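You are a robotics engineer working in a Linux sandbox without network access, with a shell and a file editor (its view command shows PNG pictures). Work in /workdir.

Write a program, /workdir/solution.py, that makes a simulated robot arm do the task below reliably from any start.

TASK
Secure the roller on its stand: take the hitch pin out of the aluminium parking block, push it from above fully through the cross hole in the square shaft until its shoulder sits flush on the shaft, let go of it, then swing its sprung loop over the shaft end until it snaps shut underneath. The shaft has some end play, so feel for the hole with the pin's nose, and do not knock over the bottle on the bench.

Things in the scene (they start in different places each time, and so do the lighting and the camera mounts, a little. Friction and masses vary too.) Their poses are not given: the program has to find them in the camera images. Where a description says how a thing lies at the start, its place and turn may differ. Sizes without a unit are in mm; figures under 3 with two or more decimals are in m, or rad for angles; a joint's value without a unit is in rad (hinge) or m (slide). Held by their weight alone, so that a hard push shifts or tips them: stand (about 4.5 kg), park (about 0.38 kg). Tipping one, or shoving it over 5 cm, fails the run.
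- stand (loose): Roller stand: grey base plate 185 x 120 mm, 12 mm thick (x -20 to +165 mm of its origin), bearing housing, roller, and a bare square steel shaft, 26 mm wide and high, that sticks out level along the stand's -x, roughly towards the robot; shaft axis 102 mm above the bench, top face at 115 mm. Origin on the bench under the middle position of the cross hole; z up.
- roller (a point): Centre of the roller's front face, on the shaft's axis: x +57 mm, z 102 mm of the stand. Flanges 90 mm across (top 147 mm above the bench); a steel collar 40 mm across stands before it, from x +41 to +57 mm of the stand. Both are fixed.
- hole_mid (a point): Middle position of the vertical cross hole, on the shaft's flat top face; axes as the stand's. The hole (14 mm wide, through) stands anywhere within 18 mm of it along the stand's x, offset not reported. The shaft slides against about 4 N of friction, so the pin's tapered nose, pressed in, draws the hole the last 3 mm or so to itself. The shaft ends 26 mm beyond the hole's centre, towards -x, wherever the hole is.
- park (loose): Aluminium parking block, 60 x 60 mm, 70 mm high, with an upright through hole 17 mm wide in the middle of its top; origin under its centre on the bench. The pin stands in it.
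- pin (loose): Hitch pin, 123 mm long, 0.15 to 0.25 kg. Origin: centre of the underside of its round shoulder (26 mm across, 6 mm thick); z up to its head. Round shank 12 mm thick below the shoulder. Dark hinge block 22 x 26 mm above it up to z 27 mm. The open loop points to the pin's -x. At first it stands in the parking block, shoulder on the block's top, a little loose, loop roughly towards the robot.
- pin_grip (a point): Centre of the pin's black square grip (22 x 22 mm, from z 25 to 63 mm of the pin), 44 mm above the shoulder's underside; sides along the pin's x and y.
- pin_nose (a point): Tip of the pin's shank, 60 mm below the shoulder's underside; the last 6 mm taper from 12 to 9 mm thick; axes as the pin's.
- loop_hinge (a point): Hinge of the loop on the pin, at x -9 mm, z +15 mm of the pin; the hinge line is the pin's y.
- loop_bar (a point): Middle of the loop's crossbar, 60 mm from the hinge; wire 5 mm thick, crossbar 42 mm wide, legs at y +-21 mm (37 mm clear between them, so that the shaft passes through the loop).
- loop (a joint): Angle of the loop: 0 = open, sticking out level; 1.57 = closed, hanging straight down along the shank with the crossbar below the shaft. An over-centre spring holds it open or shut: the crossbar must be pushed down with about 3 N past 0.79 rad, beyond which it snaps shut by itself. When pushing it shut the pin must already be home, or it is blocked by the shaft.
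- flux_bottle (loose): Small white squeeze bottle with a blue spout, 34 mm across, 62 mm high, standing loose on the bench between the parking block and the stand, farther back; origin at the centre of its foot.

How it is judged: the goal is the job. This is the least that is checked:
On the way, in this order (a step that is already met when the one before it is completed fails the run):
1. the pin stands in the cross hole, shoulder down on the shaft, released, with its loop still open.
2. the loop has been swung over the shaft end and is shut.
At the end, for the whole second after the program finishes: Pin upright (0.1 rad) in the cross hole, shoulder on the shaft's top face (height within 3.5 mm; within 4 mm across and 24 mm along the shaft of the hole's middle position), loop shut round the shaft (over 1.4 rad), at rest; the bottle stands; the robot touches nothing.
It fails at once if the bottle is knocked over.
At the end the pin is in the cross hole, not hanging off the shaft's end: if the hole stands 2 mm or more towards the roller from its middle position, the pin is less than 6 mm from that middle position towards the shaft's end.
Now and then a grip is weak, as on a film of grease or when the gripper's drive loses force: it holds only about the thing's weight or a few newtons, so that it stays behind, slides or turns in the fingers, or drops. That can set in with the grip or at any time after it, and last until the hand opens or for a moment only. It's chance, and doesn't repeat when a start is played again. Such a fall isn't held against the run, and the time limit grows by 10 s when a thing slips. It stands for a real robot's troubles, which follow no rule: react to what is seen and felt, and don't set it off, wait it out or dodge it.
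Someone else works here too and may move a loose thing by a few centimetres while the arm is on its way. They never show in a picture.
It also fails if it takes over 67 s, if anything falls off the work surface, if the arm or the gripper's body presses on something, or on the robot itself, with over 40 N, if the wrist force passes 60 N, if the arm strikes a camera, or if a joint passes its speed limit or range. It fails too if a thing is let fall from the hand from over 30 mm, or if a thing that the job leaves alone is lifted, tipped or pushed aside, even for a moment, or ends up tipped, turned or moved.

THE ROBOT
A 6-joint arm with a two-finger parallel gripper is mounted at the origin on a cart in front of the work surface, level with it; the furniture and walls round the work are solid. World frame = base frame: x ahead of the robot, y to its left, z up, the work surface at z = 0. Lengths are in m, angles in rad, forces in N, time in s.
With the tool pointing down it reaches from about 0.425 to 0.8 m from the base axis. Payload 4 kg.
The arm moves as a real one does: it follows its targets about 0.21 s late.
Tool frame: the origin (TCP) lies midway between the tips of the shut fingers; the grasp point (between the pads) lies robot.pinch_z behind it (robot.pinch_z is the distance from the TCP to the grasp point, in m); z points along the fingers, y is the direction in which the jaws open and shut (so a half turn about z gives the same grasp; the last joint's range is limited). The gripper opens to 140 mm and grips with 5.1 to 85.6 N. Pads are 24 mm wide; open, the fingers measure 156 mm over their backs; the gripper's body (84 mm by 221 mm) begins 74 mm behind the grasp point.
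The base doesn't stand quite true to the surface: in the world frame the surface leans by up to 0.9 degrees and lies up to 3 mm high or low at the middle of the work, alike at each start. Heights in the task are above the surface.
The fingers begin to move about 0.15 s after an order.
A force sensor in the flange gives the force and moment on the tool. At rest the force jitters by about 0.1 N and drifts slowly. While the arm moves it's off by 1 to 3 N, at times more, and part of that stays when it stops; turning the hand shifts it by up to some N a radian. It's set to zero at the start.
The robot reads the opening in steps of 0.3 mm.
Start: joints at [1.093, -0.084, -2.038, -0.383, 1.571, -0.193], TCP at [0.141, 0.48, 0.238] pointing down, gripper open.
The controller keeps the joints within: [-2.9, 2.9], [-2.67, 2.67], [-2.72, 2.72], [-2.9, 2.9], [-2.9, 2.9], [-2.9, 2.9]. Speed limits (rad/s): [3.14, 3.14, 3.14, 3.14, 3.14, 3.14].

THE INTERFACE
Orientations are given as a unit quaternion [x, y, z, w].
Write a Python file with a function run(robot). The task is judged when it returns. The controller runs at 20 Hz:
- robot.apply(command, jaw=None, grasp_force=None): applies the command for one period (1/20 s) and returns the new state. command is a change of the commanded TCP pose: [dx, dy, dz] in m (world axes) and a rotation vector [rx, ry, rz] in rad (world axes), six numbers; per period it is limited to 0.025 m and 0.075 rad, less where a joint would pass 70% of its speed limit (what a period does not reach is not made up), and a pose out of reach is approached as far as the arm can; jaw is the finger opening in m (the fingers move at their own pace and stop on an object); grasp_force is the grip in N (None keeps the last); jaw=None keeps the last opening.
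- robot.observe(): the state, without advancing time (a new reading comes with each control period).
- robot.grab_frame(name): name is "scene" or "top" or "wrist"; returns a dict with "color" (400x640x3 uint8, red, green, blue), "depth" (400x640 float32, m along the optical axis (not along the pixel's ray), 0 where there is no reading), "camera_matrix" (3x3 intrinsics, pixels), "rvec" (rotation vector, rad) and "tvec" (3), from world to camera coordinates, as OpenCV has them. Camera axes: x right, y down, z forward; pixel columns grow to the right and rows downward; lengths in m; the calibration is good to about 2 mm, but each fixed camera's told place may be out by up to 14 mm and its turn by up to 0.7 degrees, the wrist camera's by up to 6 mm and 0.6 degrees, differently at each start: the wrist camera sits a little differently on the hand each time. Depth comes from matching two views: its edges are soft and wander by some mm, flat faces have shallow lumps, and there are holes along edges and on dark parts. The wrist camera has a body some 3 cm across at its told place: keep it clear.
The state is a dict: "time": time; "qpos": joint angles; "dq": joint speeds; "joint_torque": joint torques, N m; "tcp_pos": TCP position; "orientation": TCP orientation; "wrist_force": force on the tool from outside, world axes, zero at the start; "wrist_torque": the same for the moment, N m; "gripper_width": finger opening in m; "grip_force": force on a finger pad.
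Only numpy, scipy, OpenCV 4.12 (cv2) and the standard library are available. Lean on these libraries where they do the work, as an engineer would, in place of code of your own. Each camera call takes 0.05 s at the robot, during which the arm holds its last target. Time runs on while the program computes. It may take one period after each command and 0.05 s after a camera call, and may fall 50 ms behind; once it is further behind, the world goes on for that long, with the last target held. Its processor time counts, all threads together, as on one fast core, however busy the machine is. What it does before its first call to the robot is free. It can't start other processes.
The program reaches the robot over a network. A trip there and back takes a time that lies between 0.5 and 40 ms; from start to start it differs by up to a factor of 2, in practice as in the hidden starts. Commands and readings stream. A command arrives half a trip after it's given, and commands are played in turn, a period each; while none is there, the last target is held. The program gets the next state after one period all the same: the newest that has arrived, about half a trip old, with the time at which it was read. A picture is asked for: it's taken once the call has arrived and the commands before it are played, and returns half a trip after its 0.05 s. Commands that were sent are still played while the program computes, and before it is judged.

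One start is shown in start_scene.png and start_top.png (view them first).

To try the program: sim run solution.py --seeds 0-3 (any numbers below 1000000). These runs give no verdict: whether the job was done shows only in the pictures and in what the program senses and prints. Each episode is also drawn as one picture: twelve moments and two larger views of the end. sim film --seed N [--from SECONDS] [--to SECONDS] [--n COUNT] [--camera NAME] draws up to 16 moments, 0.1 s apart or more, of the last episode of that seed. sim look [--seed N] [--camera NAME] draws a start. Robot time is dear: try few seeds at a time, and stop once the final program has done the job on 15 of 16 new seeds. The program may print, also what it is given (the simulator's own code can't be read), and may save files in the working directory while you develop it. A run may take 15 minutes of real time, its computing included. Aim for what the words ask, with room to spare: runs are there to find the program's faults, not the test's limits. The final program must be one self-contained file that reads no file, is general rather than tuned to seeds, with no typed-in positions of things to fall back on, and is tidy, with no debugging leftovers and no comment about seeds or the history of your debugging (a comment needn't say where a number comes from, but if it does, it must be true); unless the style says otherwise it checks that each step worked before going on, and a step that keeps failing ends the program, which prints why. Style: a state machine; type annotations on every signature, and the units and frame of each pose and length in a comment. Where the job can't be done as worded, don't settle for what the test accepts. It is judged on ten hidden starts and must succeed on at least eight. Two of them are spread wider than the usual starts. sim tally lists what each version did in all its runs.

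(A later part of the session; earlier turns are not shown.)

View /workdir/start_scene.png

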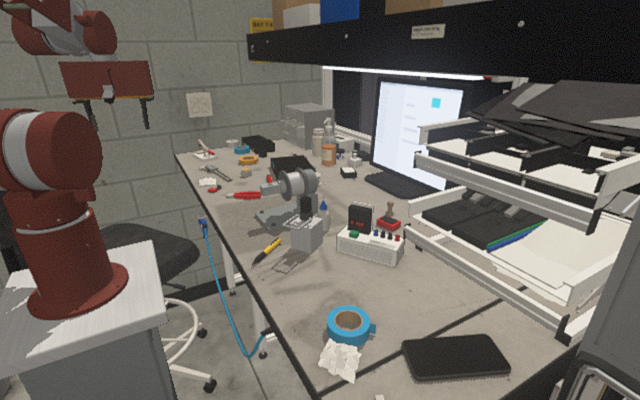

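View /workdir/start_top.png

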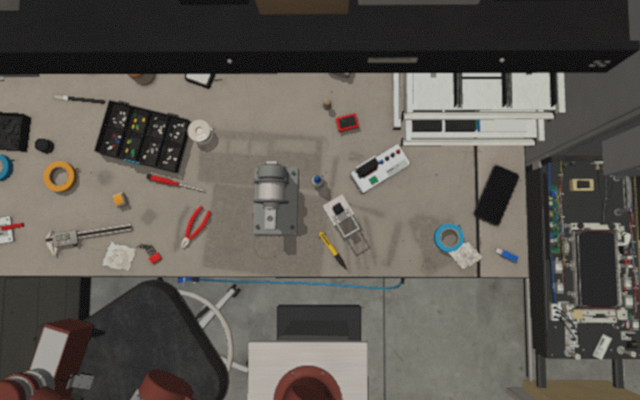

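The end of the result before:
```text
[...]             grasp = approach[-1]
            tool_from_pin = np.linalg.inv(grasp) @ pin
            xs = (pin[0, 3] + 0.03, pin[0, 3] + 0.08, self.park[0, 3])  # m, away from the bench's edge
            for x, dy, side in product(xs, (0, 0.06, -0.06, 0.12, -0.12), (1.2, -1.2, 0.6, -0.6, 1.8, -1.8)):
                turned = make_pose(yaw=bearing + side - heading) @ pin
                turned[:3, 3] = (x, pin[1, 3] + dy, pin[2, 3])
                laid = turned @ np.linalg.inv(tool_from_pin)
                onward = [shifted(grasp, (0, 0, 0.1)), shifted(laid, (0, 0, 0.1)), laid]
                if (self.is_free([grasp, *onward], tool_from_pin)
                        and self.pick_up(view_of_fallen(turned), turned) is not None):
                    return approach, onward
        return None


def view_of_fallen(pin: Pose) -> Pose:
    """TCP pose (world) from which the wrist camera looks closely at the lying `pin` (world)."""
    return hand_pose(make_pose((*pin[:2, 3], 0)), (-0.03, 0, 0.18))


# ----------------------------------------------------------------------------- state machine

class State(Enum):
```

```bash
cd /workdir; md5sum solution.py; sim run solution.py --seeds 100-107 > dev/f1.txt; grep -v ' s  [A-Z_]*$\|printed' dev/f1.txt
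```

```text
40a9b6007d552c68b3161c8276ca4b4f  solution.py
seed 100: ran (30.18 s, 1.35 s of it while the program computed)
  peaks (forces smoothed over 0.04 s; joint_speed as a share of its limit): {'wrist_N': 9.88, 'joint_speed': 0.48}
    Done: the pin is home and its loop is shut.
seed 101: ran (31.28 s, 1.23 s of it while the program computed)
  peaks (forces smoothed over 0.04 s; joint_speed as a share of its limit): {'wrist_N': 9.97, 'joint_speed': 0.49}
    Done: the pin is home and its loop is shut.
seed 102: ran (32.62 s, 1.39 s of it while the program computed)
  peaks (forces smoothed over 0.04 s; joint_speed as a share of its limit): {'wrist_N': 11.67, 'joint_speed': 0.51}; upsets: ['stand was moved 26 mm at 6.7 s']
    Done: the pin is home and its loop is shut.
seed 103: ran (31.12 s, 1.43 s of it while the program computed)
  peaks (forces smoothed over 0.04 s; joint_speed as a share of its limit): {'wrist_N': 11.1, 'joint_speed': 0.53}; upsets: ['stand was moved 18 mm at 12.2 s']
    Done: the pin is home and its loop is shut.
seed 104: ran (29.19 s, 1.02 s of it while the program computed)
  peaks (forces smoothed over 0.04 s; joint_speed as a share of its limit): {'wrist_N': 10.31, 'joint_speed': 0.49}
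    Done: the pin is home and its loop is shut.
seed 105: ran (39.31 s, 1.31 s of it while the program computed)
  peaks (forces smoothed over 0.04 s; joint_speed as a share of its limit): {'wrist_N': 10.81, 'joint_speed': 0.45}; upsets: ['stand was moved 29 mm at 16.4 s']
             FEEL_FOR_HOLE failed: the stand has been moved
    Done: the pin is home and its loop is shut.
seed 106: ran (31.89 s, 1.3 s of it while the program computed)
  peaks (forces smoothed over 0.04 s; joint_speed as a share of its limit): {'wrist_N': 9.95, 'joint_speed': 0.51}
    Done: the pin is home and its loop is shut.
seed 107: ran (33.2 s, 1.04 s of it while the program computed)
  peaks (forces smoothed over 0.04 s; joint_speed as a share of its limit): {'wrist_N': 9.21, 'joint_speed': 0.5}
    Done: the pin is home and its loop is shut.
seed 100 drawn, picture: /workdir/pics/film_47_100.png
seed 101 drawn, picture: /workdir/pics/film_47_101.png
seed 102 drawn, picture: /workdir/pics/film_47_102.png
seed 103 drawn, picture: /workdir/pics/film_47_103.png
seed 104 drawn, picture: /workdir/pics/film_47_104.png
seed 105 drawn, picture: /workdir/pics/film_47_105.png
seed 106 drawn, picture: /workdir/pics/film_47_106.png
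seed 107 drawn, picture: /workdir/pics/film_47_107.png
8 run
```

```bash
cd /workdir; sim run solution.py --seeds 108-115 > dev/f2.txt; grep -v ' s  [A-Z_]*$\|printed\|drawn' dev/f2.txt; sim tally | tail -4
python3 - <<'E'
import cv2,glob,numpy as np
ims=[]
for s in range(100,116):
    im=cv2.imread(sorted(glob.glob(f'pics/film_*_{s}.png'))[-1])[675:1010,130:560].copy()
    cv2.putText(im,str(s),(5,325),0,.8,(0,255,255),2);ims.append(im)
cv2.imwrite('dev/a.png',np.vstack([np.hstack(ims[i:i+4]) for i in range(0,16,4)]))
E
```

View /workdir/dev/a.png

```text
seed 108: ran (31.02 s, 1.33 s of it while the program computed)
  peaks (forces smoothed over 0.04 s; joint_speed as a share of its limit): {'wrist_N': 11.7, 'joint_speed': 0.48}; upsets: ['stand was moved 27 mm at 11.2 s']
    Done: the pin is home and its loop is shut.
seed 109: ran (30.59 s, 1.2 s of it while the program computed)
  peaks (forces smoothed over 0.04 s; joint_speed as a share of its limit): {'wrist_N': 9.58, 'joint_speed': 0.49}
    Done: the pin is home and its loop is shut.
seed 110: ran (32.56 s, 1.05 s of it while the program computed)
  peaks (forces smoothed over 0.04 s; joint_speed as a share of its limit): {'wrist_N': 9.71, 'joint_speed': 0.47}
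    Done: the pin is home and its loop is shut.
seed 111: ran (31.82 s, 1.08 s of it while the program computed)
  peaks (forces smoothed over 0.04 s; joint_speed as a share of its limit): {'wrist_N': 9.55, 'joint_speed': 0.47}
    Done: the pin is home and its loop is shut.
seed 112: ran (29.72 s, 1.06 s of it while the program computed)
  peaks (forces smoothed over 0.04 s; joint_speed as a share of its limit): {'wrist_N': 10.4, 'joint_speed': 0.41}
    Done: the pin is home and its loop is shut.
seed 113: ran (29.42 s, 0.99 s of it while the program computed)
  peaks (forces smoothed over 0.04 s; joint_speed as a share of its limit): {'wrist_N': 10.95, 'joint_speed': 0.49}
    Done: the pin is home and its loop is shut.
seed 114: ran (31.65 s, 1.0 s of it while the program computed)
  peaks (forces smoothed over 0.04 s; joint_speed as a share of its limit): {'wrist_N': 9.75, 'joint_speed': 0.46}
    Done: the pin is home and its loop is shut.
seed 115: ran (30.77 s, 0.9 s of it while the program computed)
  peaks (forces smoothed over 0.04 s; joint_speed as a share of its limit): {'wrist_N': 9.55, 'joint_speed': 0.45}
    Done: the pin is home and its loop is shut.
8 run
version 13, dev/d_turn.py: 1 runs, on seeds 17; peak wrist force 12 N, highest fall 103 mm, largest shift of a thing to be left alone 2 mm
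version 14, dev/d_offa.py: 1 runs, on seeds 28; peak wrist force 10 N, highest fall 0 mm, largest shift of a thing to be left alone 2 mm
version 15, dev/d_offb.py: 1 runs, on seeds 29; peak wrist force 12 N, highest fall 0 mm, largest shift of a thing to be left alone 0 mm
version 16, solution.py as it stands: 16 runs, on seeds 100-115; peak wrist force 12 N, highest fall 0 mm, largest shift of a thing to be left alone 2 mm
```

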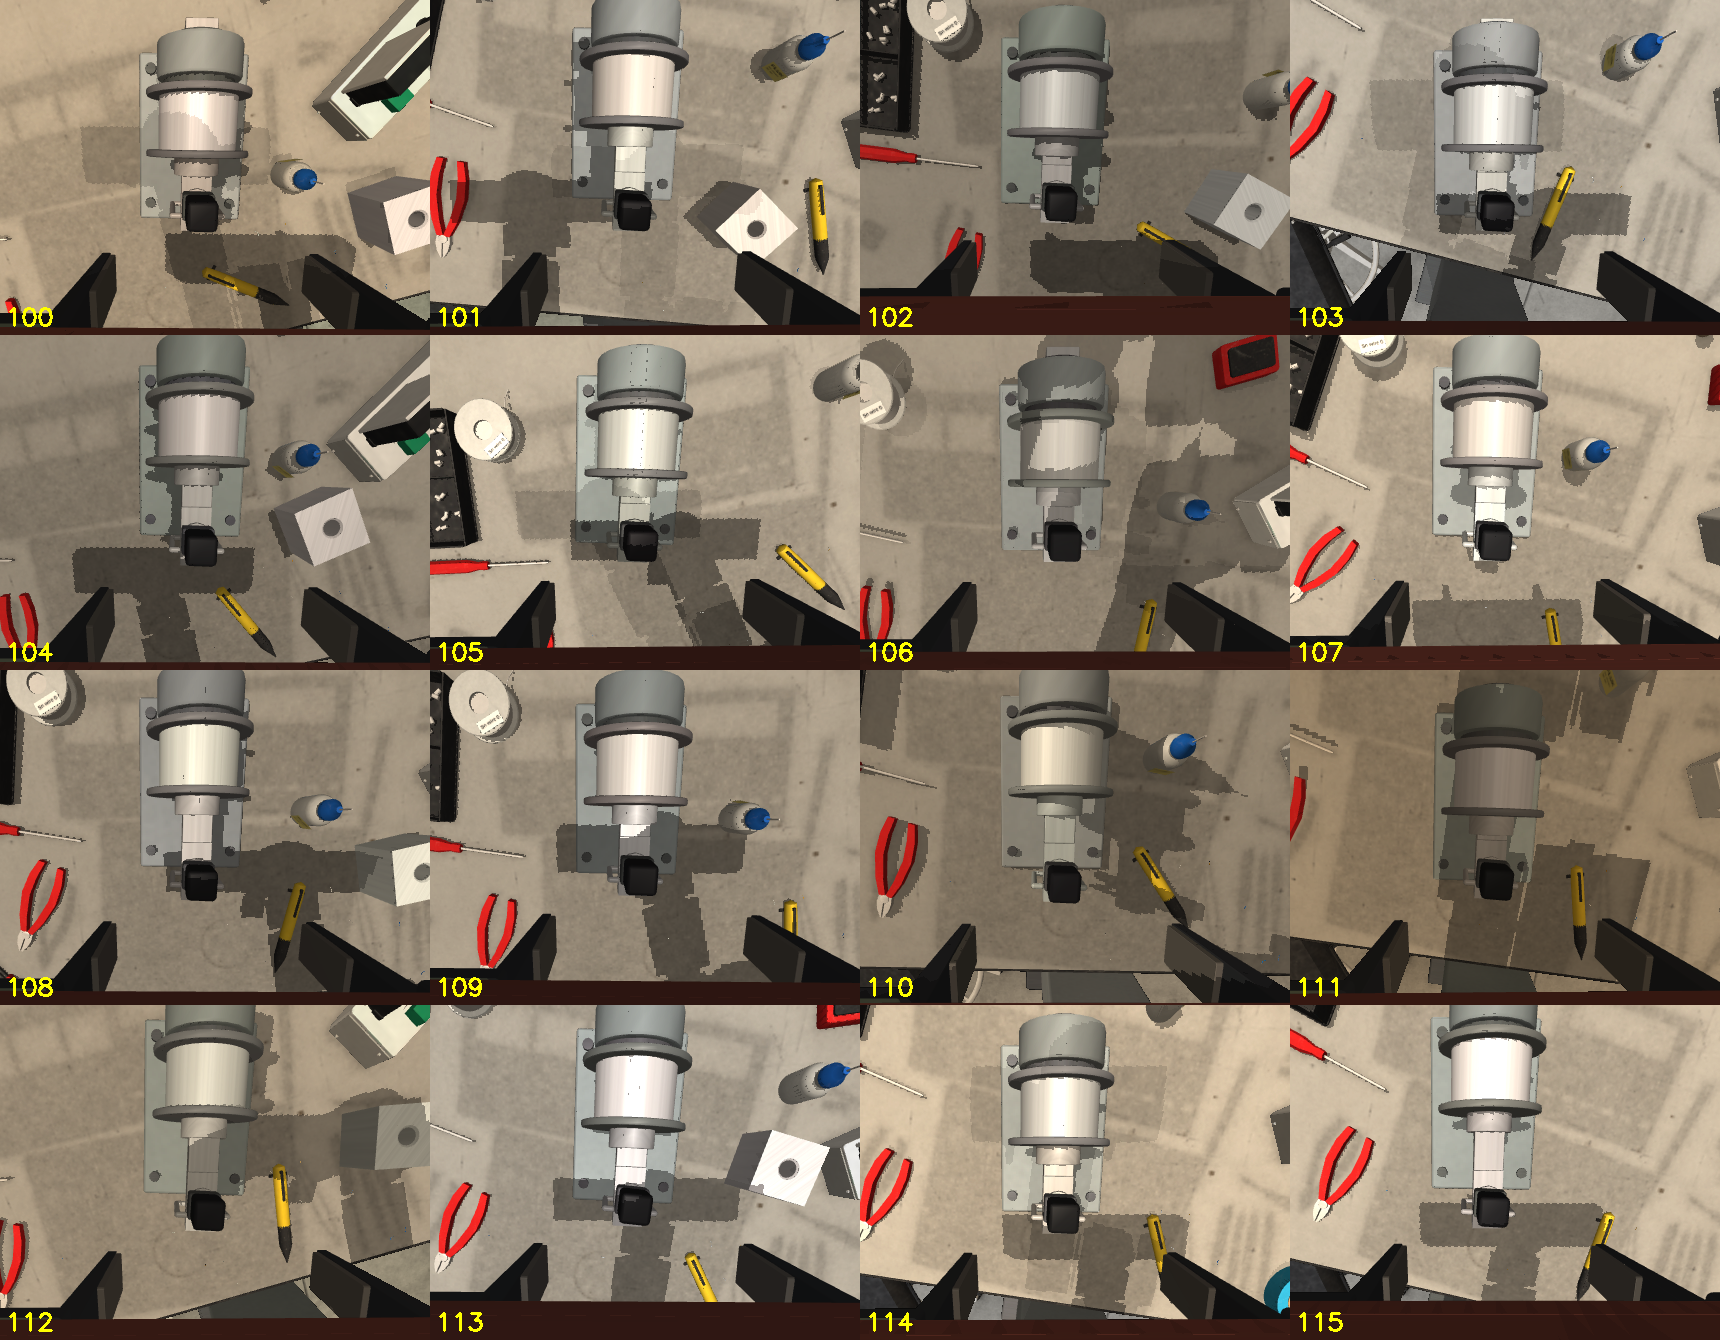

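```bash
cd /workdir; md5sum solution.py; python3 - <<'E'
import ast,re
s=open('solution.py').read();t=ast.parse(s)
for n in ast.walk(t):
    if isinstance(n,ast.FunctionDef):
        if n.returns is None or any(a.annotation is None and a.arg!='self' for a in n.args.args): print('unannotated',n.name)
        if len(re.findall(r'\b'+n.name+r'\b',s,re.I))<2 and n.name!='__init__': print('unused',n.name)
for c in set(re.findall(r'\b[A-Z][A-Z_]{3,}\b',s)):
    if len(re.findall(r'\b'+c+r'\b',s))<2: print('once',c)
print(len(s.splitlines()),'lines',re.findall(r'seed|debug|pickle|open\(',s))
E
sim film --seed 110 --from 32 --n 1 --camera scene | tee /tmp/p; python3 - <<'E'
import cv2
im=cv2.imread(open('/tmp/p').read().split()[-1]);h,w=im.shape[:2];print(im.shape)
cv2.imwrite('/workdir/dev/a.png',cv2.resize(im[int(h*.33):int(h*.68),int(w*.32):int(w*.62)],(1000,int(1000*.35*h/(.3*w))),interpolation=cv2.INTER_CUBIC))
E
sim tally | cut -c1-170
```

View /workdir/dev/a.png

```text
40a9b6007d552c68b3161c8276ca4b4f  solution.py
once MORPH_CLOSE
once CC_STAT_AREA
once MORPH_GRADIENT
1253 lines []
picture: /workdir/pics/part_2_110.png
(450, 1200, 3)
versions 1-4: 11 runs
version 5, dev/wrap.py: 8 runs, on seeds 7-14; peak wrist force 12 N, highest fall 37 mm, largest shift of a thing to be left alone 2 mm
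version 6, dev/drop.py: 11 runs, on seeds 15-24; peak wrist force 18 N, highest fall 810 mm, largest shift of a thing to be left alone 46 mm
version 7, dev/d_lift.py: 1 runs, on seeds 25; peak wrist force 11 N, highest fall 646 mm, largest shift of a thing to be left alone 0 mm
version 8, dev/d_hole.py: 1 runs, on seeds 26; peak wrist force 22 N, highest fall 16 mm, largest shift of a thing to be left alone 1 mm
version 9, dev/d_slide.py: 1 runs, on seeds 27; peak wrist force 9 N, highest fall 3 mm, largest shift of a thing to be left alone 1 mm
version 10, dev/d_turn.py: 1 runs, on seeds 23; peak wrist force 5 N, highest fall 117 mm, largest shift of a thing to be left alone 1 mm
version 11, dev/wrap.py: 1 runs, on seeds 25; peak wrist force 10 N, highest fall 0 mm, largest shift of a thing to be left alone 0 mm
version 12, dev/d_roll.py: 1 runs, on seeds 25; peak wrist force 10 N, highest fall 0 mm, largest shift of a thing to be left alone 0 mm
version 13, dev/d_turn.py: 1 runs, on seeds 17; peak wrist force 12 N, highest fall 103 mm, largest shift of a thing to be left alone 2 mm
version 14, dev/d_offa.py: 1 runs, on seeds 28; peak wrist force 10 N, highest fall 0 mm, largest shift of a thing to be left alone 2 mm
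version 15, dev/d_offb.py: 1 runs, on seeds 29; peak wrist force 12 N, highest fall 0 mm, largest shift of a thing to be left alone 0 mm
version 16, solution.py as it stands: 16 runs, on seeds 100-115; peak wrist force 12 N, highest fall 0 mm, largest shift of a thing to be left alone 2 mm
```

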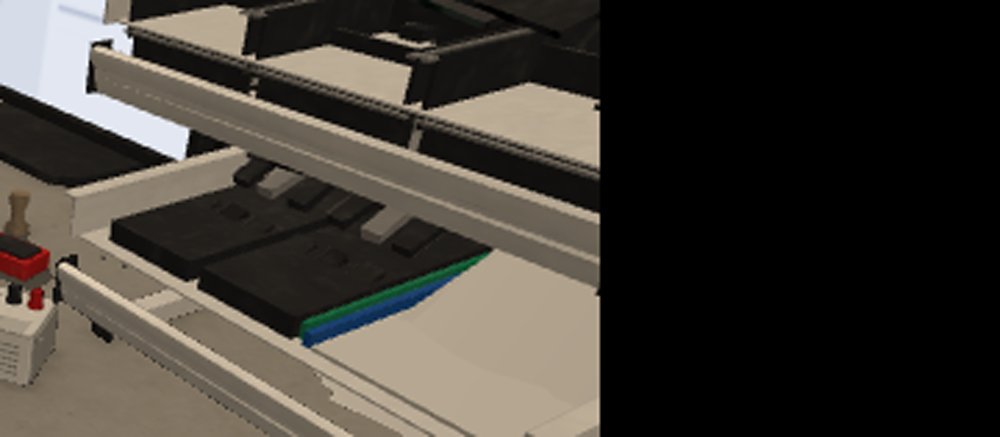

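```bash
cd /workdir; python3 -c "
import cv2
im=cv2.imread('pics/part_2_110.png');cv2.imwrite('dev/a.png',cv2.resize(im[150:290,200:380],None,fx=6,fy=6,interpolation=cv2.INTER_CUBIC))"
```

View /workdir/dev/a.png

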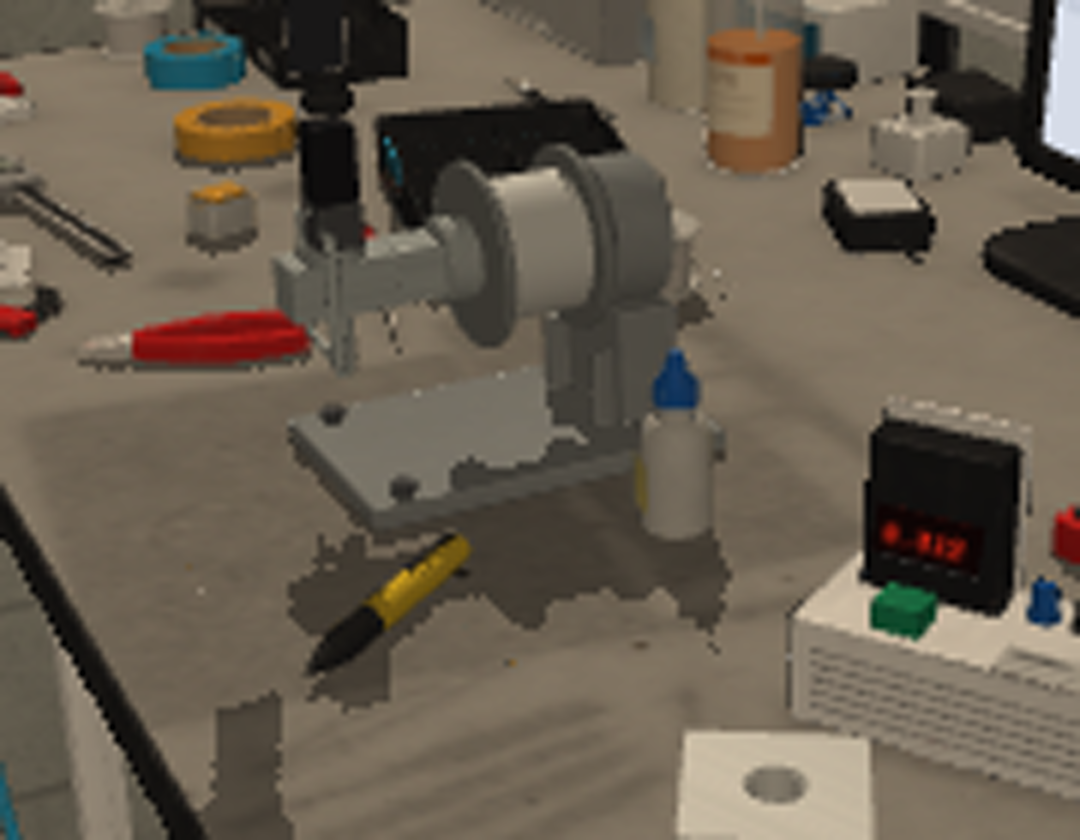

